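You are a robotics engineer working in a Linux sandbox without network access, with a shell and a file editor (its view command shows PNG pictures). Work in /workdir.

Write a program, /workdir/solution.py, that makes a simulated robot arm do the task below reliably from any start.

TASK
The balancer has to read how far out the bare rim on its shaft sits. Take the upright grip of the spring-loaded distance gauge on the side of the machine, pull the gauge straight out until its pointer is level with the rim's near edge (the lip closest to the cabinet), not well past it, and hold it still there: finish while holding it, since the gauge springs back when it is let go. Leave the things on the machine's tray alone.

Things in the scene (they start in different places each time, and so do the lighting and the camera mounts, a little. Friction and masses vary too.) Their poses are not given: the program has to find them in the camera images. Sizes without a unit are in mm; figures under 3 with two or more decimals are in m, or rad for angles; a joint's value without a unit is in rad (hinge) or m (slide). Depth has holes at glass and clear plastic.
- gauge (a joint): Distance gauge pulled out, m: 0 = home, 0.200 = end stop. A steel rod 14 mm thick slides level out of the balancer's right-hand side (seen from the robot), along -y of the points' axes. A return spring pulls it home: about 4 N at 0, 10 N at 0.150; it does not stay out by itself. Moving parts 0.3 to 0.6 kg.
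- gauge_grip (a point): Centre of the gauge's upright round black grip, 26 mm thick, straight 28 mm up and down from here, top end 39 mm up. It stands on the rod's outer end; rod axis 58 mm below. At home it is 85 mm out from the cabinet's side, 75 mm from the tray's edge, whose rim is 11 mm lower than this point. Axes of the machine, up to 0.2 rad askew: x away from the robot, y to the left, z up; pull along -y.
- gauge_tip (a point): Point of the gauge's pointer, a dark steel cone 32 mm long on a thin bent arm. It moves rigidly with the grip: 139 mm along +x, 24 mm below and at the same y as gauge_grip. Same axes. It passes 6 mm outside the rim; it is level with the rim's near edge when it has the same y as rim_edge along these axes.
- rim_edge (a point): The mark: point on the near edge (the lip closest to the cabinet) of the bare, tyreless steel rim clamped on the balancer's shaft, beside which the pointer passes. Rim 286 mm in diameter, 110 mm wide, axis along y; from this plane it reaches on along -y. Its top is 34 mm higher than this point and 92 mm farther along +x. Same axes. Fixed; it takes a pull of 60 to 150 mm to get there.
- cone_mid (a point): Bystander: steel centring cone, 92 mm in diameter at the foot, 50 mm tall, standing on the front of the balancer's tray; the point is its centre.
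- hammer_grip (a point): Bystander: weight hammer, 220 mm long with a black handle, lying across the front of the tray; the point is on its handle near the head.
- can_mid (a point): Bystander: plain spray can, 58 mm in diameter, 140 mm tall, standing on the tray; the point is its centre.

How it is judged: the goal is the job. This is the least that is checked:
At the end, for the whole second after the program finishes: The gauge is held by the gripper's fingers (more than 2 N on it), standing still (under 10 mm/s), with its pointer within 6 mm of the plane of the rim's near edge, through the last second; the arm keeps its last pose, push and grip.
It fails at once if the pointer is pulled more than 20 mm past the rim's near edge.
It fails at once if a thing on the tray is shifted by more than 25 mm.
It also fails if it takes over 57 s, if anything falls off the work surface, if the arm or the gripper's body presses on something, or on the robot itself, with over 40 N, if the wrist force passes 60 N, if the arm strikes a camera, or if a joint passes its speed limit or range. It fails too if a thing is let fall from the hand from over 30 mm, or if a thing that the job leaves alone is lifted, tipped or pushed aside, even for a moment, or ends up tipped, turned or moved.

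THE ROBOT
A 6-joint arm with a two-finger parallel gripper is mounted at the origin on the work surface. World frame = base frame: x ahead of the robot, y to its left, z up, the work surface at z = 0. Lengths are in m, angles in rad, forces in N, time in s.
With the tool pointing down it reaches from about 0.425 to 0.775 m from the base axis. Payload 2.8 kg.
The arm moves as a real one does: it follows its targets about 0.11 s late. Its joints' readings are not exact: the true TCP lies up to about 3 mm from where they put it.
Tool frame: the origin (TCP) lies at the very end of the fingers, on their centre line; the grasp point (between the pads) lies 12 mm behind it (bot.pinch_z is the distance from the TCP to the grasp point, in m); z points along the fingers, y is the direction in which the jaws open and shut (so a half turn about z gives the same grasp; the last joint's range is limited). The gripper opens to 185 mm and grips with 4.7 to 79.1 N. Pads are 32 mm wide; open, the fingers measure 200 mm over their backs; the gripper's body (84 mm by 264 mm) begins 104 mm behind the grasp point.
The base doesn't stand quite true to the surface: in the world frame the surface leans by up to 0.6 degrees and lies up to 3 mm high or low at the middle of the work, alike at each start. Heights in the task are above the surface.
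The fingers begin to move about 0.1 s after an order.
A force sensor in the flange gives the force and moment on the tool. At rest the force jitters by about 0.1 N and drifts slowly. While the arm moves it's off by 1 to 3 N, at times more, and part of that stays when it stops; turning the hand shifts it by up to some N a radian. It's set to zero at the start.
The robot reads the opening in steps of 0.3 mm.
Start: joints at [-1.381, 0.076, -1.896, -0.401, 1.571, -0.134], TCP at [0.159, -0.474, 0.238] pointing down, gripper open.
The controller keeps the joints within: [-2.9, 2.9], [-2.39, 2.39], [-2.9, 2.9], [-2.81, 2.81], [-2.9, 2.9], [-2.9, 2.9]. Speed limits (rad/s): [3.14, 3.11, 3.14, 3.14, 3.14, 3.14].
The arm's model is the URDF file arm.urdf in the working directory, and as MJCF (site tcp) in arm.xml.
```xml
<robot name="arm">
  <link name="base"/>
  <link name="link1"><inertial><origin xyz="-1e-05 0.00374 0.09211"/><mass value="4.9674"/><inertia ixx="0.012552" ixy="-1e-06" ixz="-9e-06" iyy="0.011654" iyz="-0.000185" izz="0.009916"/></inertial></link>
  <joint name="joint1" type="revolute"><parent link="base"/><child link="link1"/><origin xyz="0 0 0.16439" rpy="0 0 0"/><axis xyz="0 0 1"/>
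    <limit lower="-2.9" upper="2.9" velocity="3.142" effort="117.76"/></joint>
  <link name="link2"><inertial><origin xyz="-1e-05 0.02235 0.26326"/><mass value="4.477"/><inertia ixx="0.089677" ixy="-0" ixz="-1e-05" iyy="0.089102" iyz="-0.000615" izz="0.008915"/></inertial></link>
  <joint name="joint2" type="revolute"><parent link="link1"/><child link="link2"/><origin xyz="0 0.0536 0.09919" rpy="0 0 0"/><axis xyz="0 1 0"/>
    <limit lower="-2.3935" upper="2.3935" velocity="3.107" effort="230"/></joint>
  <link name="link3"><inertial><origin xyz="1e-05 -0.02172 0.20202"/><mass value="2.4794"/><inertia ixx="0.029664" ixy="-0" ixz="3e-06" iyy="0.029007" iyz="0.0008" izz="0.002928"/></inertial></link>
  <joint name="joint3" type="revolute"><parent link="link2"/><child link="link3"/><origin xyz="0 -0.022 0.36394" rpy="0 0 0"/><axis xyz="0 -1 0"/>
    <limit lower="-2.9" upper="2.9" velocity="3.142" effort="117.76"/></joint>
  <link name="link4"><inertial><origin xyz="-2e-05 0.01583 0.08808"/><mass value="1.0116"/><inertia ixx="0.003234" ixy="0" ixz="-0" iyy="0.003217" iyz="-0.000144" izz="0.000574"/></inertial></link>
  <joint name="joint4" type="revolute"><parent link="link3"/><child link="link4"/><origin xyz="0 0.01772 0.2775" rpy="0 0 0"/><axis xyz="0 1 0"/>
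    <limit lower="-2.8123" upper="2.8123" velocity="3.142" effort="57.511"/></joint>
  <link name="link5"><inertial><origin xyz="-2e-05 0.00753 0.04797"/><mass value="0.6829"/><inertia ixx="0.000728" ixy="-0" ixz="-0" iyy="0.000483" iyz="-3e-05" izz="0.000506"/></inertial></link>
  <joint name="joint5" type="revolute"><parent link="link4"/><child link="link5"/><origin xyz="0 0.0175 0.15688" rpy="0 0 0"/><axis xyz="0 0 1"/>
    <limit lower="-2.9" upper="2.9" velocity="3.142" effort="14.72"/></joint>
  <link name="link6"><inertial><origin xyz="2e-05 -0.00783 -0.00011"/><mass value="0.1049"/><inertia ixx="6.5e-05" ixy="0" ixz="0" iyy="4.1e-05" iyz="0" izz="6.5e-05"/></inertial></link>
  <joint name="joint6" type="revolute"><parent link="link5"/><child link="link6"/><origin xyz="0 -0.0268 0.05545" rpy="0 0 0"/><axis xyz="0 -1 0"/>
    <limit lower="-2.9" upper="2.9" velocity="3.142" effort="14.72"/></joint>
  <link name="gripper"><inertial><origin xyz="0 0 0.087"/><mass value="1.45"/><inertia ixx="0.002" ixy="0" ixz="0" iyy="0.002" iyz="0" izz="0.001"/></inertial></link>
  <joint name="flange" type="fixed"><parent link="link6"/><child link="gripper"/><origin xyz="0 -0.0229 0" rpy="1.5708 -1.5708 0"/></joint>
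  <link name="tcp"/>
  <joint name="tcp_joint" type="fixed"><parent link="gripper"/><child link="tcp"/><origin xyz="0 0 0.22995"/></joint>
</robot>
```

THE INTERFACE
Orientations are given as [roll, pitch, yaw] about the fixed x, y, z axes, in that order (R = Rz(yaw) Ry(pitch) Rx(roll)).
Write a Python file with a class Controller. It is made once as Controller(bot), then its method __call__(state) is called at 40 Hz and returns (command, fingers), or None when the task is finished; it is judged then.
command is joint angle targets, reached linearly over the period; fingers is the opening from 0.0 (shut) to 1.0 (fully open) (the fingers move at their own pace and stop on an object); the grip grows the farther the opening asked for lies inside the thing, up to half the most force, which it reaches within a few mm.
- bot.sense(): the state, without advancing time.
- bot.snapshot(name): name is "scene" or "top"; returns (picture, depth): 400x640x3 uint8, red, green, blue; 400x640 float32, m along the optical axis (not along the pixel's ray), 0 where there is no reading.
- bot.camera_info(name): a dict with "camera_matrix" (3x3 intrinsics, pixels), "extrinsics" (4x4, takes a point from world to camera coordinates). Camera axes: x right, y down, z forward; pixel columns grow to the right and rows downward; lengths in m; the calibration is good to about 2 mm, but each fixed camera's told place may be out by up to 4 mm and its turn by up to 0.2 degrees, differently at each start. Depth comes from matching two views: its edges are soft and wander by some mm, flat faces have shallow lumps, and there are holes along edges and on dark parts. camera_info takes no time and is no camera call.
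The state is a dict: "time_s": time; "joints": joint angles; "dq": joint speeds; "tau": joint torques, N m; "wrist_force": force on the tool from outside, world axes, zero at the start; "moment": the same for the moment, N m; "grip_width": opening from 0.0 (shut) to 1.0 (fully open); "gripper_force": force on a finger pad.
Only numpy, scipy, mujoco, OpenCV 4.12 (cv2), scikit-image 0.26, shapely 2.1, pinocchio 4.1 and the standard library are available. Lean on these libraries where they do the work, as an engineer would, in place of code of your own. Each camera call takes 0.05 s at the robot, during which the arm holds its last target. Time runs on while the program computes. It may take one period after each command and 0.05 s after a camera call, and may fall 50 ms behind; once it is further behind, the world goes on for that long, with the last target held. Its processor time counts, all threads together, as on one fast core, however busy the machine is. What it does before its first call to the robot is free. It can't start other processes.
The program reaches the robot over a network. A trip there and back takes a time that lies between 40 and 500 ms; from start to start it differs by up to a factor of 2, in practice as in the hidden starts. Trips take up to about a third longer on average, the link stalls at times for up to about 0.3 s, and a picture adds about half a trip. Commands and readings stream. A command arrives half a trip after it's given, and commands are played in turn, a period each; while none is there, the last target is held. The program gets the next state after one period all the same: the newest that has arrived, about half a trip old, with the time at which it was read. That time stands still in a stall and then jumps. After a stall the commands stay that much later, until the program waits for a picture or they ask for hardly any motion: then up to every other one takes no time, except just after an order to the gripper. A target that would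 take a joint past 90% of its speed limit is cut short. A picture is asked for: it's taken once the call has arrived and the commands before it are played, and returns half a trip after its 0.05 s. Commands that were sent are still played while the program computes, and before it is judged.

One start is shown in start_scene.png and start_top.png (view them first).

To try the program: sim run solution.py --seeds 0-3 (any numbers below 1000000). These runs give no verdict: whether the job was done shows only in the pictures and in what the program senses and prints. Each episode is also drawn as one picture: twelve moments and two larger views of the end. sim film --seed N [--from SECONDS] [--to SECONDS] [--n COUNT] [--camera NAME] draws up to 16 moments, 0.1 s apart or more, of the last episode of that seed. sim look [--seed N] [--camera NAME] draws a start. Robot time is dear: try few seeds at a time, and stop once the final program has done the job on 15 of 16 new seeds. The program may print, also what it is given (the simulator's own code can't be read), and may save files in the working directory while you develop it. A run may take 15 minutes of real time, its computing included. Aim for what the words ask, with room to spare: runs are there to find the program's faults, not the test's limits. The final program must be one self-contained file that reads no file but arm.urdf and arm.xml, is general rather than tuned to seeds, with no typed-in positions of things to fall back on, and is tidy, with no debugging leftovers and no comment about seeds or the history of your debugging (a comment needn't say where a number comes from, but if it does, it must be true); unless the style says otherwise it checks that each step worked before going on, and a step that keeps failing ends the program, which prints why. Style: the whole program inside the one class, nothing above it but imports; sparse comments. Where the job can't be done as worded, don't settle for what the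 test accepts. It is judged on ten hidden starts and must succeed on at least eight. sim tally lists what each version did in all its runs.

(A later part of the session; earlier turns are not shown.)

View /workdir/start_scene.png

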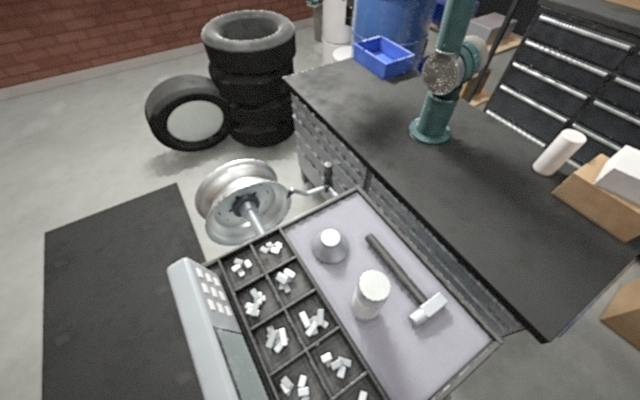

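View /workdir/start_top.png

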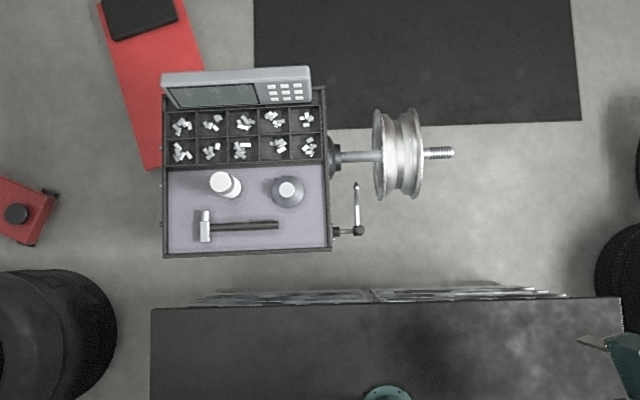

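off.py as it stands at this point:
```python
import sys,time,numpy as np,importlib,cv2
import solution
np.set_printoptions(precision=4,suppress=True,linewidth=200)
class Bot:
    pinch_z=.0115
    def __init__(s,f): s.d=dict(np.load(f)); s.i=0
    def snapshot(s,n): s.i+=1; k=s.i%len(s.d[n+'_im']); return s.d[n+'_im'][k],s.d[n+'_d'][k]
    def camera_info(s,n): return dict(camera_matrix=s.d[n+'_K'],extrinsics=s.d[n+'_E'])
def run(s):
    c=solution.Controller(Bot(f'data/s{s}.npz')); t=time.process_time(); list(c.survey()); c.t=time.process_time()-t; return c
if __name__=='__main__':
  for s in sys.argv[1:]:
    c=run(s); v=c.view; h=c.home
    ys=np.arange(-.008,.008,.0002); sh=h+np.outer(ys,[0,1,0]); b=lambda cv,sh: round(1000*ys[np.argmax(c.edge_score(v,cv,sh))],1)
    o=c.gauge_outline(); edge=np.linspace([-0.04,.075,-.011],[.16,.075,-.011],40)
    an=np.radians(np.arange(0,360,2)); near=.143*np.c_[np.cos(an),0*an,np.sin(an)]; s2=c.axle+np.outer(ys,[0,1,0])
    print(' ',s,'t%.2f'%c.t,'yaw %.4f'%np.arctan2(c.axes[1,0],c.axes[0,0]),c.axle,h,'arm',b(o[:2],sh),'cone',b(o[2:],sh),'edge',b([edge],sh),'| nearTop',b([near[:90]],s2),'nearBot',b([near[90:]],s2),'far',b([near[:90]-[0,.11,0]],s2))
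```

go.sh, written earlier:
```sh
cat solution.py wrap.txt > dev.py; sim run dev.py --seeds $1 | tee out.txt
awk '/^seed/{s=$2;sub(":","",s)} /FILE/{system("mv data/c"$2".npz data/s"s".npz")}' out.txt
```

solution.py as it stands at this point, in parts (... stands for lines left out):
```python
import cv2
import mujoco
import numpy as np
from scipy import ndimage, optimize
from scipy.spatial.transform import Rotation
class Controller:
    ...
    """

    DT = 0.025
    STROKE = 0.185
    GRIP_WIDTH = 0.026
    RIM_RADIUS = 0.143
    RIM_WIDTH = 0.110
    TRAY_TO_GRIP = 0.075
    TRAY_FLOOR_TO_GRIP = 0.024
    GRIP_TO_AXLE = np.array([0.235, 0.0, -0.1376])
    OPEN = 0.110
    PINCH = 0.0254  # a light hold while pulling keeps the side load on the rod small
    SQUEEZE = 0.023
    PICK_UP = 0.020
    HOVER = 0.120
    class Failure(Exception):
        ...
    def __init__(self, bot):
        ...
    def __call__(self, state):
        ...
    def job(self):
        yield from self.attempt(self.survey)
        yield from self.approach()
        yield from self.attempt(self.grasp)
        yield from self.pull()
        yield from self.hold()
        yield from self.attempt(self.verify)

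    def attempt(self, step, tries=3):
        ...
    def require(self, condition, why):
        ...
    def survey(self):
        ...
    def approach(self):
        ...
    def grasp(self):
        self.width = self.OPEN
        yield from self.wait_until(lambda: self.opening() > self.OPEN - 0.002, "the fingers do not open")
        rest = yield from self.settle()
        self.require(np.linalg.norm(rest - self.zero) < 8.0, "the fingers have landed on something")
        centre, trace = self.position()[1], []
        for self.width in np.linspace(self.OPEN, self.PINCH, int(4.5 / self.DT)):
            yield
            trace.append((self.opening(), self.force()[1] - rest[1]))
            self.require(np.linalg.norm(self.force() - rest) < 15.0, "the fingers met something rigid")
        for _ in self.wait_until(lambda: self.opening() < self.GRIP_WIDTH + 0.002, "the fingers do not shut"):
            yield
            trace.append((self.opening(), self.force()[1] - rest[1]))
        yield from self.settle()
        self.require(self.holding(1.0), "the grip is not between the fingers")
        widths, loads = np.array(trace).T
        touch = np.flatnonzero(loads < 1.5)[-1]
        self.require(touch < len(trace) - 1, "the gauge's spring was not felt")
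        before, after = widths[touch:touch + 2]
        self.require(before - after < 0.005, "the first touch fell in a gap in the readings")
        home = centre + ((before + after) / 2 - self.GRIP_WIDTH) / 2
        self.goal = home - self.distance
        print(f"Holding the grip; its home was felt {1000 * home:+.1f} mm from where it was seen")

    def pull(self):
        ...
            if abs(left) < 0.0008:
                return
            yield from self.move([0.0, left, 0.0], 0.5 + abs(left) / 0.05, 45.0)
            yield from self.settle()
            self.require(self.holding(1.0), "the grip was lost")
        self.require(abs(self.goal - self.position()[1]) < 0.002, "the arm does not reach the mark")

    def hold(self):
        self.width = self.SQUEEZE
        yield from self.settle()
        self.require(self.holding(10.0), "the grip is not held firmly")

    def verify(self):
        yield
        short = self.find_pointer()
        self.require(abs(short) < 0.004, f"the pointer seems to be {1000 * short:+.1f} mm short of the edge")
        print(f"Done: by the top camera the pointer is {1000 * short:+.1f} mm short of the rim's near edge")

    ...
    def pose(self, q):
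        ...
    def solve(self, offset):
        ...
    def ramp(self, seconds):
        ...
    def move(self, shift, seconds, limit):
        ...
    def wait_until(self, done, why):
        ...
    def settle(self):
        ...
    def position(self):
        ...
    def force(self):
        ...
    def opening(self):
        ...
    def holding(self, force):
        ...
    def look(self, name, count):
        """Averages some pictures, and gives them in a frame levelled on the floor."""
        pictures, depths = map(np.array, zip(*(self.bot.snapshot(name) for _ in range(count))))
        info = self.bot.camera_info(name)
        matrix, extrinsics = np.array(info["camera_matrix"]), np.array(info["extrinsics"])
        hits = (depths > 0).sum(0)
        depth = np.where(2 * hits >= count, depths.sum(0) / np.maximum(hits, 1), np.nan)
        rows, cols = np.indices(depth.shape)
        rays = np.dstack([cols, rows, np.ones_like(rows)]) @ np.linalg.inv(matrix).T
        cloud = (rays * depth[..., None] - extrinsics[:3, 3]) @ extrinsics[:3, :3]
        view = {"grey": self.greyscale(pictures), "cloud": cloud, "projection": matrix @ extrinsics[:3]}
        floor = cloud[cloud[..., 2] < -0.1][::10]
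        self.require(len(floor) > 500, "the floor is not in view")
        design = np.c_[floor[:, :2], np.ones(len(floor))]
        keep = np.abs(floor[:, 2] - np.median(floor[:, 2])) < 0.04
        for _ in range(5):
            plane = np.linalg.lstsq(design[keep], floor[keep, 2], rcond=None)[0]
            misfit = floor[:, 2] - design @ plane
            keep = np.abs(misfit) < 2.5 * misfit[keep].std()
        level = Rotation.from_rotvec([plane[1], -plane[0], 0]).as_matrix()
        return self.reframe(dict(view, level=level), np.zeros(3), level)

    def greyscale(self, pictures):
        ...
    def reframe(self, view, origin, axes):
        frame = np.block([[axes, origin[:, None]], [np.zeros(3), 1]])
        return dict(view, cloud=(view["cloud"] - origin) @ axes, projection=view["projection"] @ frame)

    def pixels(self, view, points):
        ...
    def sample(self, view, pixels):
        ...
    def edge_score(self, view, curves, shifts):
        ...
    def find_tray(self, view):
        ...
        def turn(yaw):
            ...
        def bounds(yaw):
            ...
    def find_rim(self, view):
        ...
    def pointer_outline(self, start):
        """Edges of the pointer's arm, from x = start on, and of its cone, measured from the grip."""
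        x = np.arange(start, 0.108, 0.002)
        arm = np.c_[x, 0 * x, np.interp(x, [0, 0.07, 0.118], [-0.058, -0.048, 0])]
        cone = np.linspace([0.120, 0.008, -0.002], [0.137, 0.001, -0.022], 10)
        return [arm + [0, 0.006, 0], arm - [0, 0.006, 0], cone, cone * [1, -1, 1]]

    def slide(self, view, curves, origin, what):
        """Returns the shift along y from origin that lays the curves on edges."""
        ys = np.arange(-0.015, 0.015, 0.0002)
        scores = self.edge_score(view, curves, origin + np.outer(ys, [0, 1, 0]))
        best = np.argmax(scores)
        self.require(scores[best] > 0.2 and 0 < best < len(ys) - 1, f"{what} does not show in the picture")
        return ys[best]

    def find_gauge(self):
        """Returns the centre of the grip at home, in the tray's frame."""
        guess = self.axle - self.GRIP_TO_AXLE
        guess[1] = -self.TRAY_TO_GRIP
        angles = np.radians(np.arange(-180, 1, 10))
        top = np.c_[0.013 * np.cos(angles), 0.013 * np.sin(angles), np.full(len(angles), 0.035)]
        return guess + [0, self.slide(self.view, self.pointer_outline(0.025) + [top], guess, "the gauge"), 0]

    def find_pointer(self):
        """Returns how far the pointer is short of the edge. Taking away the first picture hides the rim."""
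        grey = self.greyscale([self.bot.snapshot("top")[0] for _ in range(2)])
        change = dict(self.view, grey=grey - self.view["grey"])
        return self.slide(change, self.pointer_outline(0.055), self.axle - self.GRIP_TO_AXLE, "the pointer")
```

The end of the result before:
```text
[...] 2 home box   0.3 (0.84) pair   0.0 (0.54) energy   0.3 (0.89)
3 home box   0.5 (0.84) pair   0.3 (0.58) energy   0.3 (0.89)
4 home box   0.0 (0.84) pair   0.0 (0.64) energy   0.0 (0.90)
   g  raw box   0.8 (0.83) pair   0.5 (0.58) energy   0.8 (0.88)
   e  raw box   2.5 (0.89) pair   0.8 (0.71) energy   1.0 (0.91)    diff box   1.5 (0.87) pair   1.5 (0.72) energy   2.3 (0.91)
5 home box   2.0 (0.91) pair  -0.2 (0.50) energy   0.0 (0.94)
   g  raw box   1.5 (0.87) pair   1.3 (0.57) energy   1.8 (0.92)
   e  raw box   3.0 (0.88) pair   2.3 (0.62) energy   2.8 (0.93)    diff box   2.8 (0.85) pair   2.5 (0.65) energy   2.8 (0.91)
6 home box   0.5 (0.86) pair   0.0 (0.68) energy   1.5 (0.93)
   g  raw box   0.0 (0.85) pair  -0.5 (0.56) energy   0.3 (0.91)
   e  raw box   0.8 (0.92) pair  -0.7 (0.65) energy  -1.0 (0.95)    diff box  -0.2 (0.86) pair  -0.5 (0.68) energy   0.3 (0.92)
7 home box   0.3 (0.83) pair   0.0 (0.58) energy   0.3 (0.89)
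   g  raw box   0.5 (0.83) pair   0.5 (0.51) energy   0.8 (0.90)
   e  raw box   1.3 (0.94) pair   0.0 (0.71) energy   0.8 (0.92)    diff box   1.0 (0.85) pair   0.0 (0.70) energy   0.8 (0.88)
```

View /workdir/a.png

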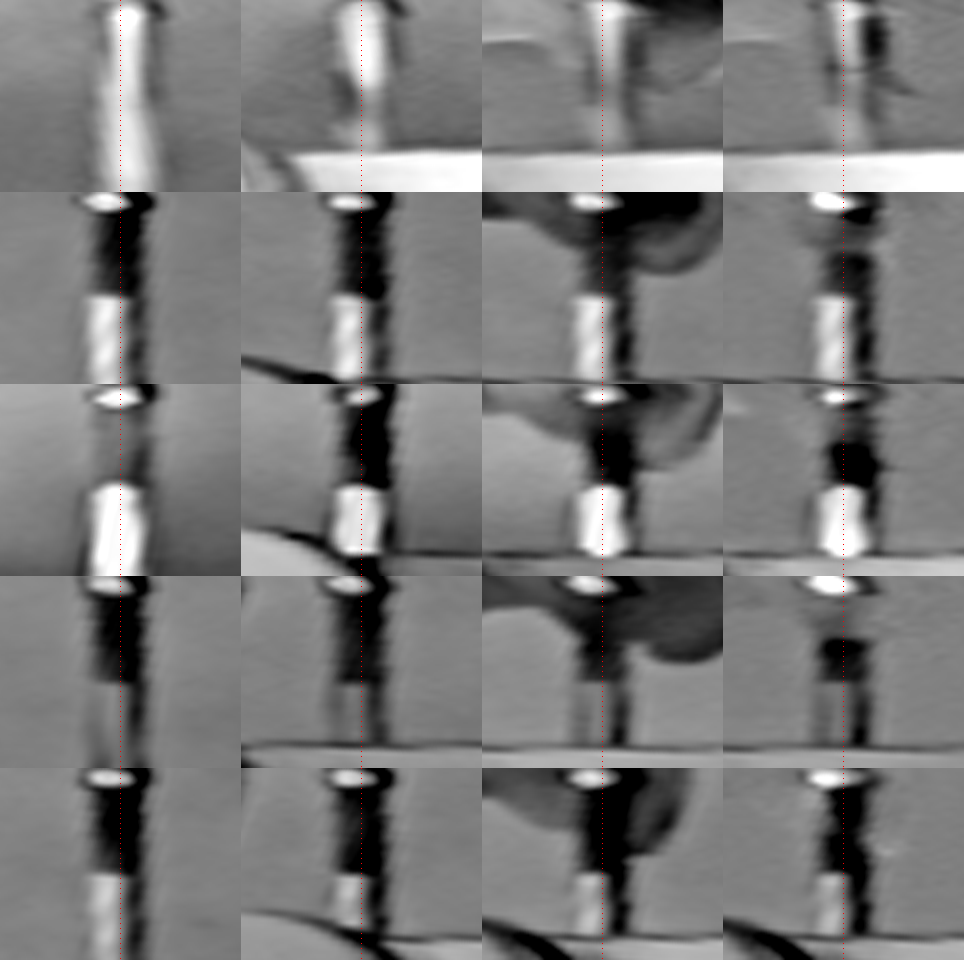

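```bash
cd /workdir; cat > tr.py <<'E'
from off import *
import io,contextlib
rows=[]
for s in sys.argv[1:]:
    with contextlib.redirect_stdout(io.StringIO()): c=run(s)
    h=c.find_gauge(); r=[]
    cam=-np.linalg.solve(c.view['projection'][:,:3],c.view['projection'][:,3]); print(s,cam)
    for (x0,x1,z) in ((.0,.17,-.011),(.22,.35,-.011)):
        ys=np.r_[np.arange(.055,.105,.0001),np.arange(.515,.56,.0001)]
        x,y=np.meshgrid(np.arange(x0,x1,.001),ys,indexing='ij')
        S=c.sample(c.view,c.pixels(c.view,np.stack([x,y,0*x+z],-1)+h)); p=S.mean(0)
        I=np.full((150,len(ys),3),255,np.uint8); I[:,::50]=220; I[:,200]=I[:,800]=(0,0,255); I[:,500]=0
        cv2.polylines(I,[np.c_[np.arange(len(ys)),150-(p-3.4)*70].astype(np.int32)],False,(200,0,0),2); cv2.putText(I,s,(5,20),0,.7,(0,0,0),2); I[-1]=0; r.append(I)
    rows.append(np.hstack(r))
cv2.imwrite('a.png',np.vstack(rows))
E
python3 tr.py 0 1 2 3 4 5 6 7
```

View /workdir/a.png

```text
0 [0.0247 0.064  1.1907]
1 [-0.0282  0.0624  1.1841]
2 [0.05   0.0613 1.1789]
3 [0.0618 0.1077 1.2096]
4 [0.0226 0.0218 1.2097]
5 [0.0087 0.0012 1.211 ]
6 [0.0111 0.0886 1.1782]
7 [ 0.0143 -0.02    1.1896]
```

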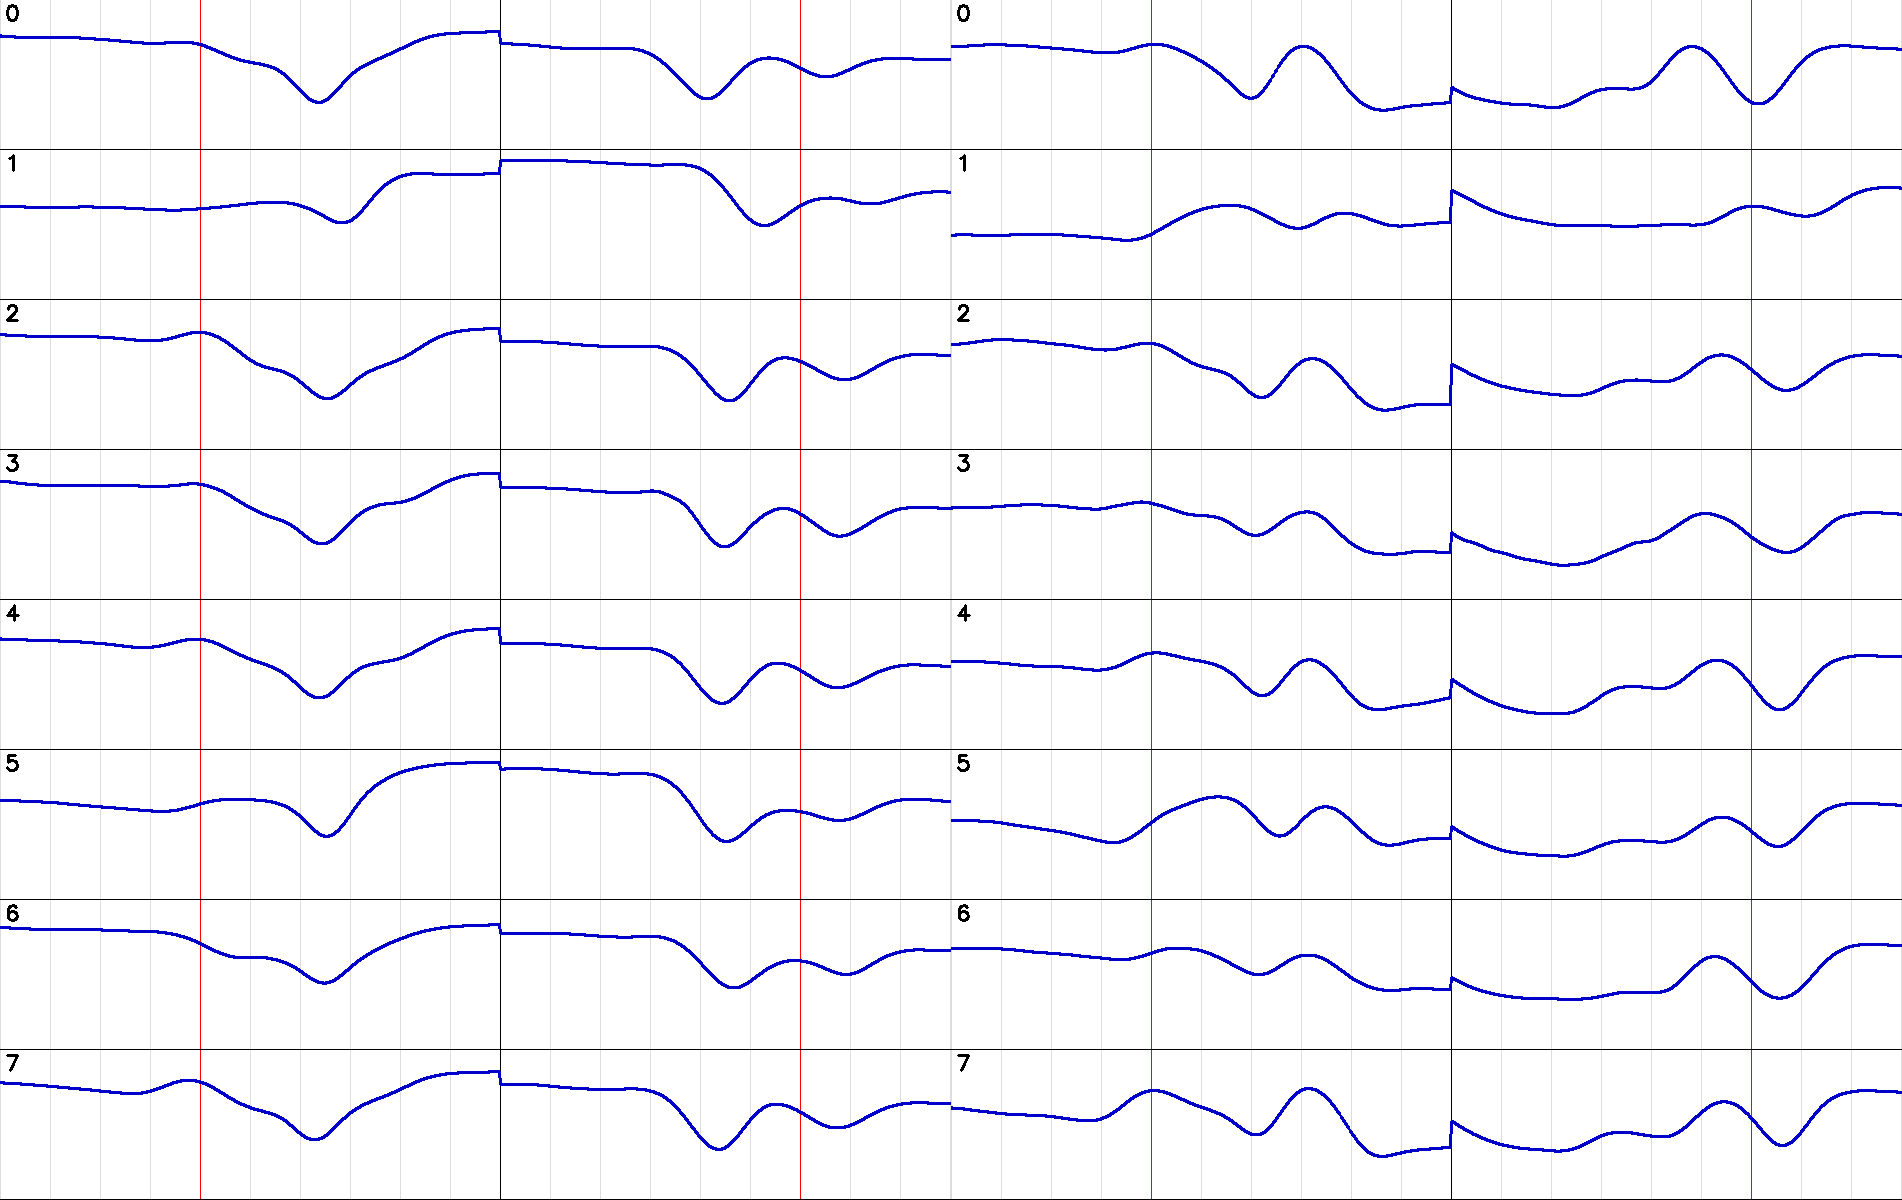

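```bash
cd /workdir; cat > ed.py <<'E'
s=open('solution.py').read()
a=s.index('    def find_gauge'); b=s.index('    def find_pointer')
s=s[:a]+'''    def find_gauge(self):
        """Returns the centre of the grip at home, in the tray's frame.

        Highlights shift the shiny pointer's outline, so y is taken from the dark groove inside
        the tray's right wall, and the pointer only has to agree.
        """
        ys = np.arange(-0.002, 0.034, 0.0002)
        grid = np.dstack(np.meshgrid(np.arange(0.04, 0.22, 0.002), ys, [0.0], indexing="ij"))
        profile = self.sample(self.view, self.pixels(self.view, grid)).mean(0)
        valley = (profile[:-40] + profile[40:]) / 2 - profile[20:-20]
        self.require(valley.max() > 0.05, "the tray's edge does not show in the picture")
        home = self.axle - self.GRIP_TO_AXLE
        home[1] = ys[20 + np.argmax(valley)] - self.GROOVE_TO_GRIP
        shift = self.slide(self.view, self.pointer_outline(0.025), home, "the gauge")
        self.require(abs(shift) < 0.008, "the gauge is not at home")
        return home

'''+s[b:]
s=s.replace("    TRAY_TO_GRIP = 0.075\n","    GROOVE_TO_GRIP = 0.0875\n")
s=s.replace('''        yield from self.hold()
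''','''        yield from self.trim()
        yield from self.hold()
''')
s=s.replace('''    def hold(self):''','''    def trim(self):
        # Joints and camera are about equally good here, so the difference is split.
        short = yield from self.attempt(self.find_pointer)
        if abs(short) > 0.0015:
            self.goal = self.position()[1] - np.clip(short / 2, -0.0025, 0.0025)
            yield from self.pull()

    def hold(self):''')
s=s.replace('''        yield
        short = self.find_pointer()
''','''        short = yield from self.find_pointer()
''')
s=s.replace('''hides the rim."""
''','''hides the rim."""
        yield
''')
open('solution.py','w').write(s)
E
python3 ed.py; python3 chk.py 0 1 2 3 4 5 6 7 | grep yaw; sh go.sh 1; sh go.sh 8-10; python3 chk.py 1 8 9 10 | grep -v Grip
```

View /workdir/a.png

```text
   0 yaw -0.198 home [ 0.0492 -0.0707  0.024 ]   1.2 (0.54/0.37) rim ['  0.0 (0.44/0.30)', '  0.0 (0.43/0.35)', ' -1.0 (0.48/0.34)', '  0.8 (0.43/0.40)']
   1 yaw 0.179 home [ 0.0486 -0.0727  0.024 ]  -1.6 (0.47/0.44) rim ['  0.0 (0.45/0.30)', '  0.2 (0.50/0.38)', '  0.2 (0.38/0.31)', ' -0.6 (0.48/0.30)']
   2 yaw -0.166 home [ 0.0493 -0.0737  0.024 ]   0.2 (0.62/0.39) rim ['  0.0 (0.49/0.34)', ' -0.6 (0.43/0.34)', ' -0.6 (0.57/0.36)', '  1.0 (0.51/0.46)']
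   3 yaw 0.031 home [ 0.0497 -0.0709  0.024 ]   1.2 (0.66/0.43) rim ['  0.0 (0.51/0.34)', '  0.4 (0.47/0.34)', ' -0.8 (0.62/0.39)', '  0.8 (0.46/0.37)']
   4 yaw -0.172 home [ 0.0466 -0.0725  0.024 ]   0.6 (0.60/0.42) rim ['  0.0 (0.47/0.32)', '  0.4 (0.46/0.39)', ' -0.8 (0.47/0.31)', '  0.4 (0.49/0.43)']
   5 yaw -0.088 home [ 0.0496 -0.0723  0.024 ]  -0.6 (0.58/0.35) rim ['  0.0 (0.43/0.28)', '  0.8 (0.44/0.33)', ' -0.6 (0.45/0.29)', '  0.0 (0.40/0.31)']
   6 yaw -0.051 home [ 0.0507 -0.0703  0.024 ]   0.8 (0.53/0.38) rim ['  0.0 (0.46/0.29)', '  0.8 (0.39/0.33)', ' -0.4 (0.51/0.32)', ' -0.2 (0.49/0.36)']
   7 yaw -0.110 home [ 0.0486 -0.0745  0.024 ]   0.6 (0.59/0.40) rim ['  0.0 (0.48/0.31)', ' -0.4 (0.46/0.38)', ' -0.2 (0.54/0.33)', '  0.4 (0.43/0.37)']
seed 1: ran (35.13 s, 0.25 s of it while the program computed)
  peaks (forces smoothed over 0.04 s; joint_speed as a share of its limit): {'wrist_N': 21.54, 'joint_speed': 0.34}
  printed:
    Grip at [0.572 0.073 0.114], rim's edge 109.8 mm beyond the pointer
    Holding the grip; its home was felt -4.3 mm from where it was seen
    Trying again: the pointer seems to be +4.2 mm short of the edge
    Trying again: the pointer seems to be +4.0 mm short of the edge
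    Done: by the top camera the pointer is +3.8 mm short of the rim's near edge
    FILE 1475232
seed 1 drawn, picture: /workdir/pics/film_11_1.png
1 run
seed 8: ran (29.38 s, 0.29 s of it while the program computed)
  peaks (forces smoothed over 0.04 s; joint_speed as a share of its limit): {'wrist_N': 14.19, 'joint_speed': 0.35}
  printed:
    Grip at [0.537 0.083 0.119], rim's edge 114.0 mm beyond the pointer
    Holding the grip; its home was felt +1.0 mm from where it was seen
    Done: by the top camera the pointer is +0.6 mm short of the rim's near edge
    FILE 1609522
seed 9: ran (28.0 s, 0.23 s of it while the program computed)
  peaks (forces smoothed over 0.04 s; joint_speed as a share of its limit): {'wrist_N': 17.72, 'joint_speed': 0.33}
  printed:
    Grip at [ 0.581 -0.025  0.119], rim's edge 66.2 mm beyond the pointer
    Holding the grip; its home was felt -3.4 mm from where it was seen
    Done: by the top camera the pointer is +1.0 mm short of the rim's near edge
    FILE 1740873
seed 10: ran (27.29 s, 0.24 s of it while the program computed)
  peaks (forces smoothed over 0.04 s; joint_speed as a share of its limit): {'wrist_N': 24.91, 'joint_speed': 0.33}
  printed:
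    Grip at [0.507 0.009 0.11 ], rim's edge 138.1 mm beyond the pointer
    Holding the grip; its home was felt -1.5 mm from where it was seen
    Done: by the top camera the pointer is +0.0 mm short of the rim's near edge
    FILE 2192273
seed 8 drawn, picture: /workdir/pics/film_14_8.png
seed 9 drawn, picture: /workdir/pics/film_14_9.png
seed 10 drawn, picture: /workdir/pics/film_14_10.png
3 run
   1 yaw 0.179 home [ 0.0486 -0.0727  0.024 ]  -1.6 (0.47/0.44) rim ['  0.0 (0.45/0.30)', '  0.2 (0.50/0.38)', '  0.2 (0.38/0.31)', ' -0.6 (0.48/0.30)']
      g kin -1.3 vis-kin raw  -0.2 (0.43/0.35) diff   4.4 (0.44/0.44)
      e kin -0.2 vis-kin raw  -1.4 (0.39/0.37) diff   4.0 (0.43/0.40)
   8 yaw 0.113 home [ 0.0495 -0.0715  0.024 ]   0.8 (0.51/0.44) rim ['  0.0 (0.46/0.30)', '  0.4 (0.41/0.34)', '  0.2 (0.48/0.32)', ' -0.2 (0.50/0.34)']
      g kin 1.0 vis-kin raw   1.4 (0.49/0.44) diff   1.0 (0.51/0.40)
      e kin -0.0 vis-kin raw   1.8 (0.44/0.40) diff   0.8 (0.47/0.37)
   9 yaw 0.108 home [ 0.0495 -0.0729  0.024 ]  -2.2 (0.49/0.44) rim ['  0.0 (0.45/0.30)', '  1.6 (0.44/0.32)', ' -0.8 (0.47/0.31)', ' -0.2 (0.48/0.34)']
      g kin 0.9 vis-kin raw   0.6 (0.46/0.43) diff   1.0 (0.53/0.43)
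      e kin -0.0 vis-kin raw   0.6 (0.46/0.45) diff   1.0 (0.50/0.45)
   10 yaw -0.142 home [ 0.0514 -0.0717  0.024 ]   0.2 (0.58/0.38) rim ['  0.0 (0.46/0.31)', '  1.2 (0.39/0.31)', ' -0.4 (0.56/0.35)', ' -0.6 (0.45/0.37)']
      g kin 120.2 vis-kin raw  -0.2 (0.63/0.35) diff  -0.2 (0.63/0.53)
      e kin 0.1 vis-kin raw  -0.4 (0.54/0.36) diff   0.0 (0.55/0.36)
```

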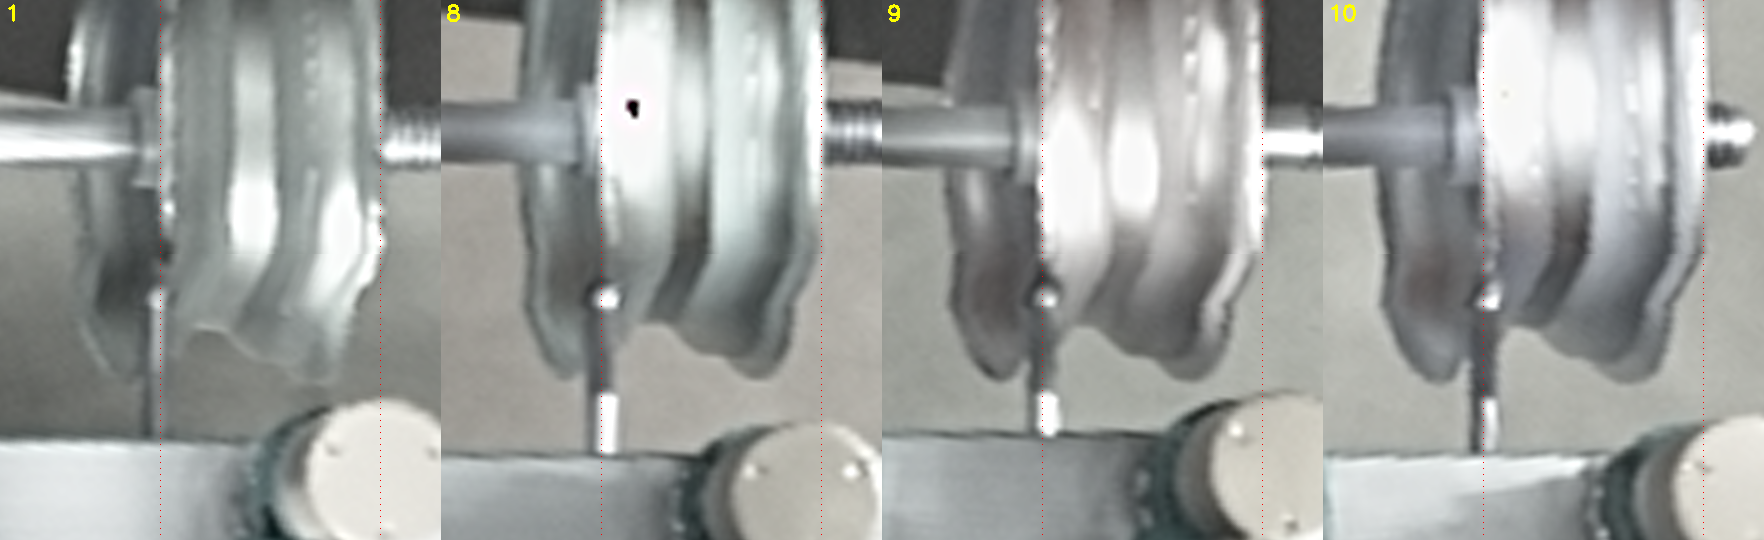

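```bash
cd /workdir; cat > det.py <<'E'
from off import *
from scipy import ndimage as ni
import io,contextlib
ys=np.arange(-.02,.02,.0002)
def f(c,g,o,st):
    sc=c.edge_score(dict(c.view,grey=g),c.pointer_outline(st),o+np.outer(ys,[0,1,0]))
    return ' '.join('%5.1f'%(1000*ys[np.argmax(ni.gaussian_filter1d(sc,k))]) for k in (.1,8,14,20))+' (%.2f %.2f)'%(ni.gaussian_filter1d(sc,14).max(),sc.min())
for s in sys.argv[1:]:
    with contextlib.redirect_stdout(io.StringIO()): c=run(s)
    d=c.bot.d; h=c.find_gauge(); g0=c.view['grey']; L='%3s home '%s+f(c,g0,h,.025)
    if 'log' in d:
      for t in 'ge':
        g=c.greyscale(d[t+'top_im']); o=c.axle-c.GRIP_TO_AXLE+[0,d[t+'pos'][1]-d['goal'],0]
        if t=='e' or abs(d[t+'pos'][1]-d['goal'])<.01: L+=' | %s(kin %.1f) '%(t,1000*(d[t+'pos'][1]-d['goal']))+f(c,g-g0,o,.055)
    print(L)
E
python3 det.py 0 1 2 3 4 5 6 7 8 9 10
```

```text
  0 home   1.2   1.0   0.6   0.4 (0.42 0.14)
  1 home  -1.6  -0.6  -0.0  -0.0 (0.42 0.15) | g(kin -1.3)   4.4  -0.4   1.4   2.2 (0.40 0.16) | e(kin -0.2)   4.0   4.0   3.0   2.8 (0.37 0.14)
  2 home   0.2   0.2  -0.0  -0.0 (0.48 0.15)
  3 home   1.2   1.2   1.0   0.8 (0.52 0.14)
  4 home   0.6   0.4  -0.0  -0.0 (0.49 0.15) | e(kin 0.0)   1.2   1.2   1.0   0.8 (0.42 0.15)
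  5 home  -0.6  -1.0  -1.0  -0.8 (0.47 0.16) | e(kin -0.0)   2.2   1.8   1.8   1.8 (0.49 0.15)
  6 home   0.8   0.8   0.4   0.4 (0.43 0.14) | e(kin 0.1)  -0.0  -0.2  -0.6  -0.8 (0.39 0.15)
  7 home   0.6   0.6   0.2   0.2 (0.47 0.14) | e(kin 0.0)   0.6   0.6   0.4   0.2 (0.45 0.14)
  8 home   0.8  -0.2  -0.4  -0.2 (0.46 0.14) | g(kin 1.0)   1.0   1.0   0.6   0.4 (0.43 0.15) | e(kin -0.0)   0.8   1.0   0.4   0.2 (0.41 0.15)
  9 home  -2.2  -1.4  -0.8  -0.2 (0.44 0.15) | g(kin 0.9)   1.0   1.2   0.6   0.6 (0.45 0.16) | e(kin -0.0)   1.0   0.8  -0.0   0.2 (0.44 0.15)
 10 home   0.2   0.2  -0.0  -0.0 (0.46 0.14) | e(kin 0.1)  -0.0  -0.0  -0.2  -0.4 (0.44 0.14)
```

```bash
cd /workdir; cat > ed.py <<'E'
s=open('solution.py').read()
s=s.replace('''        ys = np.arange(-0.015, 0.015, 0.0002)
        scores = self.edge_score(view, curves, origin + np.outer(ys, [0, 1, 0]))
''','''        ys = np.arange(-0.02, 0.02, 0.0002)
        scores = self.edge_score(view, curves, origin + np.outer(ys, [0, 1, 0]))
        # Blurring by 3 mm merges the side peaks that a highlight on the arm gives.
        scores = ndimage.gaussian_filter1d(scores, 15)
''')
s=s.replace("touch = np.flatnonzero(loads < 1.5)[-1]","touch = np.argmax(np.cumsum(np.sign(1.5 - loads)))")
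s=s.replace("self.require(touch < len(trace) - 1,","self.require(0 < touch < len(trace) - 1,")
s=s.replace('''        self.goal = home - self.distance
''','''        self.require(abs(home) < 0.015, "the gauge was not felt where it was seen")
        self.goal = home - self.distance
''')
s=s.replace("self.GRIP_WIDTH) / 2\n","self.GRIP_WIDTH) / 2\n")
s=s.replace("    def slide(self, view, curves, origin, what):\n        \"\"\"Returns the shift along y from origin that lays the curves on edges.\"\"\"","    def slide(self, view, curves, origin, what):\n        \"\"\"Returns the shift along y from origin that lays the gauge's curves on edges.\"\"\"")
s=s.replace("so y is taken from the dark groove inside\n        the tray's right wall, and the pointer only has to agree.","so y is taken from the dark groove inside\n        the tray's right wall, and the pointer only has to agree.")
s=s.replace("    # The job\n\n","")
open('solution.py','w').write(s)
E
python3 ed.py; cat solution.py; python3 - <<'E'
import sys; sys.path.insert(0,'/workdir')
from off import *
c=run(2)
for x in (.41,.45,.62):
  for y in (-.08,.15):
    for a in (-.2,.2):
      c.grip=np.array([x,y,.117]); c.axes=solution.Rotation.from_euler('z',a).as_matrix(); c.hand=c.axes@np.diag([1.,-1,-1]); c.q=np.array([-1.381,.076,-1.896,-.401,1.571,-.134]); q0=c.q
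      c.q=c.solve(np.array([0,-.02,.12])); zs=[c.pose(q0+s*(c.q-q0))[0][2] for s in np.linspace(0,1,20)]
      print(x,y,a,c.q,round(min(zs),3),c.solve(np.array([0,-.15,0])))
E
```

```text
import cv2
import mujoco
import numpy as np
from scipy import ndimage, optimize
from scipy.spatial.transform import Rotation


class Controller:
    """Measures the gap from pointer to rim in the top picture and pulls the gauge out by that much.

    The jaws shut along the pull, so the grip cannot slip. The gauge's home is felt as the
    inner finger picks it up, so the pull does not depend on where the camera is told to be.
    """

    DT = 0.025
    STROKE = 0.185
    GRIP_WIDTH = 0.026
    RIM_RADIUS = 0.143
    RIM_WIDTH = 0.110
    GROOVE_TO_GRIP = 0.0875
    TRAY_FLOOR_TO_GRIP = 0.024
    GRIP_TO_AXLE = np.array([0.235, 0.0, -0.1376])
    OPEN = 0.110
    PINCH = 0.0254  # a light hold while pulling keeps the side load on the rod small
    SQUEEZE = 0.023
    PICK_UP = 0.020
    HOVER = 0.120

    class Failure(Exception):
        pass

    def __init__(self, bot):
        self.bot = bot
        self.model = mujoco.MjModel.from_xml_path("arm.xml")
        self.data = mujoco.MjData(self.model)
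        self.state = None
        self.q = None
        self.width = self.STROKE
        self.steps = self.job()

    def __call__(self, state):
        self.state = state
        if self.q is None:
            self.q = np.array(state["joints"], float)
        try:
            next(self.steps)
        except StopIteration:
            return None
        except self.Failure as why:
            print(f"Giving up: {why}")
            return None
        return self.q.copy(), self.width / self.STROKE

    def job(self):
        yield from self.attempt(self.survey)
        yield from self.approach()
        yield from self.attempt(self.grasp)
        yield from self.pull()
        yield from self.trim()
        yield from self.hold()
        yield from self.attempt(self.verify)

    def attempt(self, step, tries=3):
        for left in reversed(range(tries)):
            try:
                return (yield from step())
            except self.Failure as why:
                if not left:
                    raise
                print(f"Trying again: {why}")

    def require(self, condition, why):
        if not condition:
            raise self.Failure(why)

    def survey(self):
        yield
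        top = self.look("top", 4)
        corner, axes = self.find_tray(top)
        self.view = self.reframe(top, corner, axes)
        self.axle = self.find_rim(self.view)
        home = self.find_gauge()
        self.distance = home[1] - self.axle[1]
        self.require(0.054 < self.distance < 0.156, f"a pull of {self.distance:.3f} m is implausible")
        self.axes = top["level"] @ axes
        self.grip = top["level"] @ (corner + axes @ home)
        print(f"Grip at {self.grip.round(3)}, rim's edge {1000 * self.distance:.1f} mm beyond the pointer")

    def approach(self):
        # The hand stands a little outboard, so that shutting it lifts the gauge off its home stop.
        self.hand = self.axes @ np.diag([1.0, -1.0, -1.0])
        self.offset = np.array([0.0, -self.PICK_UP, self.HOVER])
        start, goal = self.q, self.solve(self.offset)
        self.width = self.OPEN
        for s in self.ramp(1.0 + np.abs(goal - start).max()):
            self.q = start + s * (goal - start)
            yield
        self.zero = yield from self.settle()
        self.require(abs(self.opening() - self.OPEN) < 0.004, "the fingers did not take up their opening")
        yield from self.move([0.0, 0.0, -self.HOVER], 2.2, 15.0)

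    def grasp(self):
        self.width = self.OPEN
        yield from self.wait_until(lambda: self.opening() > self.OPEN - 0.002, "the fingers do not open")
        rest = yield from self.settle()
        self.require(np.linalg.norm(rest - self.zero) < 8.0, "the fingers have landed on something")
        centre, trace = self.position()[1], []
        for self.width in np.linspace(self.OPEN, self.PINCH, int(4.5 / self.DT)):
            yield
            trace.append((self.opening(), self.force()[1] - rest[1]))
            self.require(np.linalg.norm(self.force() - rest) < 15.0, "the fingers met something rigid")
        for _ in self.wait_until(lambda: self.opening() < self.GRIP_WIDTH + 0.002, "the fingers do not shut"):
            yield
            trace.append((self.opening(), self.force()[1] - rest[1]))
        yield from self.settle()
        self.require(self.holding(1.0), "the grip is not between the fingers")
        widths, loads = np.array(trace).T
        touch = np.argmax(np.cumsum(np.sign(1.5 - loads)))
        self.require(0 < touch < len(trace) - 1, "the gauge's spring was not felt")
        before, after = widths[touch:touch + 2]
        self.require(before - after < 0.005, "the first touch fell in a gap in the readings")
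        home = centre + ((before + after) / 2 - self.GRIP_WIDTH) / 2
        self.require(abs(home) < 0.015, "the gauge was not felt where it was seen")
        self.goal = home - self.distance
        print(f"Holding the grip; its home was felt {1000 * home:+.1f} mm from where it was seen")

    def pull(self):
        # Joint friction leaves the arm a little short of its target, so the rest is made up in steps.
        for _ in range(5):
            left = self.goal - self.position()[1]
            if abs(left) < 0.0008:
                return
            yield from self.move([0.0, left, 0.0], 0.5 + abs(left) / 0.05, 45.0)
            yield from self.settle()
            self.require(self.holding(1.0), "the grip was lost")
        self.require(abs(self.goal - self.position()[1]) < 0.002, "the arm does not reach the mark")

    def trim(self):
        # Joints and camera are about equally good here, so the difference is split.
        short = yield from self.attempt(self.find_pointer)
        if abs(short) > 0.0015:
            self.goal = self.position()[1] - np.clip(short / 2, -0.0025, 0.0025)
            yield from self.pull()

    def hold(self):
        self.width = self.SQUEEZE
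        yield from self.settle()
        self.require(self.holding(10.0), "the grip is not held firmly")

    def verify(self):
        short = yield from self.find_pointer()
        self.require(abs(short) < 0.004, f"the pointer seems to be {1000 * short:+.1f} mm short of the edge")
        print(f"Done: by the top camera the pointer is {1000 * short:+.1f} mm short of the rim's near edge")

    # Motion; offsets are those of the grasp point from the grip's home, along the machine's axes

    def pose(self, q):
        self.data.qpos[:] = q
        mujoco.mj_kinematics(self.model, self.data)
        site = self.data.site("tcp")
        return site.xpos.copy(), site.xmat.reshape(3, 3).copy()

    def solve(self, offset):
        target = self.grip + self.axes @ offset + self.bot.pinch_z * self.hand[:, 2]
        q, jac = self.q.copy(), np.zeros((6, 6))
        for _ in range(100):
            p, rot = self.pose(q)
            error = np.r_[target - p, Rotation.from_matrix(self.hand @ rot.T).as_rotvec()]
            if np.linalg.norm(error) < 1e-6:
                break
            mujoco.mj_comPos(self.model, self.data)
            mujoco.mj_jacSite(self.model, self.data, jac[:3], jac[3:], self.model.site("tcp").id)
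            step = np.linalg.solve(jac.T @ jac + 1e-6 * np.eye(6), jac.T @ error)
            q += step * min(1.0, 0.2 / np.abs(step).max())
        inside = np.all(np.abs(q) < self.model.jnt_range[:, 1] - 0.05)
        self.require(inside and np.linalg.norm(error) < 1e-6, "the grip is out of reach")
        return q

    def ramp(self, seconds):
        t = np.linspace(0, 1, int(seconds / self.DT) + 1)[1:]
        return t ** 3 * (10 - 15 * t + 6 * t * t)

    def move(self, shift, seconds, limit):
        start = self.offset
        for s in self.ramp(seconds):
            self.offset = start + s * np.array(shift)
            self.q = self.solve(self.offset)
            yield
            self.require(np.linalg.norm(self.force() - self.zero) < limit, "the hand met too much resistance")

    def wait_until(self, done, why):
        for _ in range(int(4.0 / self.DT)):
            if done():
                return
            yield
        raise self.Failure(why)

    def settle(self):
        """Waits until the readings show the arm at rest on its target; returns the mean force."""
        since, forces = self.state["time_s"], []
        while len(forces) < 10 or self.state["time_s"] < since + 1.2:
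            yield
            lag = np.linalg.norm(self.position() - self.offset)
            still = np.abs(self.state["dq"]).max() < 0.015 and lag < 0.008
            forces = forces + [self.force()] if still else []
            self.require(self.state["time_s"] < since + 5.0, "the arm does not come to rest")
        return np.mean(forces[-10:], axis=0)

    def position(self):
        p, rot = self.pose(self.state["joints"])
        return (p - self.bot.pinch_z * rot[:, 2] - self.grip) @ self.axes

    def force(self):
        return self.state["wrist_force"] @ self.axes

    def opening(self):
        return self.state["grip_width"] * self.STROKE

    def holding(self, force):
        return abs(self.opening() - self.GRIP_WIDTH) < 0.003 and self.state["gripper_force"] > force

    # Vision

    def look(self, name, count):
        """Averages some pictures, and gives them in a frame levelled on the floor."""
        pictures, depths = map(np.array, zip(*(self.bot.snapshot(name) for _ in range(count))))
        info = self.bot.camera_info(name)
        matrix, extrinsics = np.array(info["camera_matrix"]), np.array(info["extrinsics"])
        hits = (depths > 0).sum(0)
        depth = np.where(2 * hits >= count, depths.sum(0) / np.maximum(hits, 1), np.nan)
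        rows, cols = np.indices(depth.shape)
        rays = np.dstack([cols, rows, np.ones_like(rows)]) @ np.linalg.inv(matrix).T
        cloud = (rays * depth[..., None] - extrinsics[:3, 3]) @ extrinsics[:3, :3]
        view = {"grey": self.greyscale(pictures), "cloud": cloud, "projection": matrix @ extrinsics[:3]}
        floor = cloud[cloud[..., 2] < -0.1][::10]
        self.require(len(floor) > 500, "the floor is not in view")
        design = np.c_[floor[:, :2], np.ones(len(floor))]
        keep = np.abs(floor[:, 2] - np.median(floor[:, 2])) < 0.04
        for _ in range(5):
            plane = np.linalg.lstsq(design[keep], floor[keep, 2], rcond=None)[0]
            misfit = floor[:, 2] - design @ plane
            keep = np.abs(misfit) < 2.5 * misfit[keep].std()
        level = Rotation.from_rotvec([plane[1], -plane[0], 0]).as_matrix()
        return self.reframe(dict(view, level=level), np.zeros(3), level)

    def greyscale(self, pictures):
        return np.log(np.mean(pictures, (0, 3)) + 10).astype(np.float32)

    def reframe(self, view, origin, axes):
        frame = np.block([[axes, origin[:, None]], [np.zeros(3), 1]])
        return dict(view, cloud=(view["cloud"] - origin) @ axes, projection=view["projection"] @ frame)

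    def pixels(self, view, points):
        h = points @ view["projection"][:, :3].T + view["projection"][:, 3]
        return h[..., :2] / h[..., 2:]

    def sample(self, view, pixels):
        return cv2.remap(view["grey"], pixels.astype(np.float32), None, cv2.INTER_CUBIC)

    def edge_score(self, view, curves, shifts):
        """How well the curves, moved by each shift, lie on edges of either sign."""
        scores = []
        for curve in curves:
            pixels = self.pixels(view, curve + shifts[:, None])
            tangent = np.gradient(pixels, axis=1)
            half = 0.5 * tangent[..., ::-1] * [1, -1] / np.linalg.norm(tangent, axis=2, keepdims=True)
            contrast = self.sample(view, pixels + half) - self.sample(view, pixels - half)
            scores.append(np.sqrt(np.abs(contrast) + 0.01))
        return np.hstack(scores).mean(1)

    def find_tray(self, view):
        """Returns the front right corner of the tray, at the height of its floor, and its axes."""
        cloud = view["cloud"]
        mask = (cloud[..., 2] > 0.04) & (cloud[..., 2] < 0.16)
        labels, count = ndimage.label(ndimage.binary_opening(ndimage.binary_closing(mask), iterations=3))
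        self.require(count, "the tray is not in view")
        points = cloud[mask & (labels == 1 + np.argmax(np.bincount(labels.ravel())[1:]))][::3]

        def turn(yaw):
            return Rotation.from_euler("z", yaw).as_matrix()

        def bounds(yaw):
            return np.percentile(points @ turn(yaw), [0.3, 99.7], axis=0)

        yaw = min(np.arange(-0.3, 0.3, 0.005), key=lambda a: np.ptp(bounds(a), axis=0)[:2].prod())
        low, high = bounds(yaw)
        self.require(np.all(np.abs(high - low - 0.47)[:2] < 0.06), "what was found is not the tray")
        height = np.median(points[(points @ turn(yaw))[:, 0] < low[0] + 0.22, 2])
        centre = turn(yaw) @ np.r_[(low + high)[:2] / 2, height + 0.013]

        # At the true yaw the tray's lines run along the grid and its mean profiles are sharpest.
        span = np.arange(-0.25, 0.25, 0.0015)
        grid = np.dstack(np.meshgrid(span, span, [0.0], indexing="ij"))
        yaws, sharpness = yaw + np.arange(-0.045, 0.046, 0.003), []
        for a in yaws:
            patch = self.sample(view, self.pixels(view, centre + grid @ turn(a).T))
            sharpness.append(sum(np.sum(np.diff(patch.mean(k)) ** 2) for k in (0, 1)))
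        best = np.argmax(sharpness)
        self.require(2 <= best < len(yaws) - 2, "the tray's direction is unclear")
        a, b, _ = np.polyfit(yaws[best - 2:best + 3], sharpness[best - 2:best + 3], 2)
        yaw = -b / (2 * a)
        return turn(yaw) @ np.r_[bounds(yaw)[0, :2], height], turn(yaw)

    def find_rim(self, view):
        """Returns the centre of the rim's near lip, in the tray's frame."""
        x, y, z = np.moveaxis(view["cloud"], 2, 0)
        points = view["cloud"][(x > 0.12) & (x < 0.47) & (y < -0.11) & (y > -0.38) & (z > -0.045) & (z < 0.06)]
        self.require(len(points) > 500, "the rim is not in view")
        low, high = np.percentile(points, [1, 99], axis=0)
        height = self.TRAY_FLOOR_TO_GRIP + self.GRIP_TO_AXLE[2]
        centre = np.array([(low[0] + high[0]) / 2, (low[1] + high[1] + self.RIM_WIDTH) / 2, height])
        angles = np.radians(np.arange(0, 360, 2))
        near = self.RIM_RADIUS * np.c_[np.cos(angles), 0 * angles, np.sin(angles)]
        lips = [near, near[angles <= np.pi] - [0, self.RIM_WIDTH, 0]]
        for step, count in ((0.001, 14), (0.0002, 5)):
            span = step * np.arange(-count, count + 1)
            shifts = centre + np.stack(np.meshgrid(span, span, [0.0]), -1).reshape(-1, 3)
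            scores = self.edge_score(view, lips, shifts)
            centre = shifts[np.argmax(scores)]
        self.require(scores.max() > 0.25, "the rim's lips do not show in the picture")
        return centre

    def pointer_outline(self, start):
        """Edges of the pointer's arm, from x = start on, and of its cone, measured from the grip."""
        x = np.arange(start, 0.108, 0.002)
        arm = np.c_[x, 0 * x, np.interp(x, [0, 0.07, 0.118], [-0.058, -0.048, 0])]
        cone = np.linspace([0.120, 0.008, -0.002], [0.137, 0.001, -0.022], 10)
        return [arm + [0, 0.006, 0], arm - [0, 0.006, 0], cone, cone * [1, -1, 1]]

    def slide(self, view, curves, origin, what):
        """Returns the shift along y from origin that lays the gauge's curves on edges."""
        ys = np.arange(-0.02, 0.02, 0.0002)
        scores = self.edge_score(view, curves, origin + np.outer(ys, [0, 1, 0]))
        # Blurring by 3 mm merges the side peaks that a highlight on the arm gives.
        scores = ndimage.gaussian_filter1d(scores, 15)
        best = np.argmax(scores)
        self.require(scores[best] > 0.2 and 0 < best < len(ys) - 1, f"{what} does not show in the picture")
        return ys[best]

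    def find_gauge(self):
        """Returns the centre of the grip at home, in the tray's frame.

        Highlights shift the shiny pointer's outline, so y is taken from the dark groove inside
        the tray's right wall, and the pointer only has to agree.
        """
        ys = np.arange(-0.002, 0.034, 0.0002)
        grid = np.dstack(np.meshgrid(np.arange(0.04, 0.22, 0.002), ys, [0.0], indexing="ij"))
        profile = self.sample(self.view, self.pixels(self.view, grid)).mean(0)
        valley = (profile[:-40] + profile[40:]) / 2 - profile[20:-20]
        self.require(valley.max() > 0.05, "the tray's edge does not show in the picture")
        home = self.axle - self.GRIP_TO_AXLE
        home[1] = ys[20 + np.argmax(valley)] - self.GROOVE_TO_GRIP
        shift = self.slide(self.view, self.pointer_outline(0.025), home, "the gauge")
        self.require(abs(shift) < 0.008, "the gauge is not at home")
        return home

    def find_pointer(self):
        """Returns how far the pointer is short of the edge. Taking away the first picture hides the rim."""
        yield
        grey = self.greyscale([self.bot.snapshot("top")[0] for _ in range(2)])
        change = dict(self.view, grey=grey - self.view["grey"])
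        return self.slide(change, self.pointer_outline(0.055), self.axle - self.GRIP_TO_AXLE, "the pointer")
Grip at [0.447 0.028 0.117], rim's edge 84.5 mm beyond the pointer
0.41 -0.08 -0.2 [-0.4011 -0.1389 -2.1524 -0.4427  1.5708 -0.2011] 0.226 [-0.6897  0.212  -2.3635 -1.0048  1.5708 -0.4898]
0.41 -0.08 0.2 [-0.3937 -0.1158 -2.1336 -0.4469  1.5708 -0.5937] 0.226 [-0.6119  0.3193 -2.1908 -0.9393  1.5708 -0.8119]
0.41 0.15 -0.2 [ 0.1534 -0.1139 -2.1319 -0.4472  1.5708  0.3534] 0.225 [-0.1688  0.0695 -2.557  -1.0557  1.5708  0.0312]
0.41 0.15 0.2 [ 0.1506 -0.0916 -2.1129 -0.4506  1.5708 -0.0494] 0.225 [-0.1457  0.2056 -2.3732 -1.008   1.5708 -0.3457]
0.45 -0.08 -0.2 [-0.3664 -0.0257 -2.0527 -0.4562  1.5708 -0.1664] 0.225 [-0.6357  0.2842 -2.2494 -0.9628  1.5708 -0.4357]
0.45 -0.08 0.2 [-0.3602 -0.004  -2.0315 -0.4567  1.5708 -0.5602] 0.225 [-0.5681  0.3909 -2.0657 -0.8859  1.5708 -0.7682]
0.45 0.15 -0.2 [ 0.1401 -0.0042 -2.0317 -0.4567  1.5708  0.3401] 0.225 [-0.1526  0.163  -2.4352 -1.0275  1.5708  0.0474]
0.45 0.15 0.2 [ 0.1378  0.0169 -2.0103 -0.4565  1.5708 -0.0622] 0.225 [-0.1335  0.2887 -2.2419 -0.9599  1.5708 -0.3335]
0.62 -0.08 -0.2 [-0.2676  0.4134 -1.4942 -0.3368  1.5708 -0.0676] 0.226 [-0.4731  0.5974 -1.6761 -0.7027  1.5708 -0.2731]
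0.62 -0.08 0.2 [-0.2642  0.434  -1.4619 -0.3251  1.5708 -0.4642] 0.225 [-0.4333  0.7214 -1.4277 -0.5784  1.5708 -0.6333]
0.62 0.15 -0.2 [ 0.1023  0.4282 -1.471  -0.3284  1.5708  0.3023] 0.225 [-0.1084  0.5101 -1.8452 -0.7845  1.5708  0.0916]
0.62 0.15 0.2 [ 0.101   0.4487 -1.4385 -0.3164  1.5708 -0.099 ] 0.225 [-0.0984  0.6349 -1.602  -0.666   1.5708 -0.2984]
```

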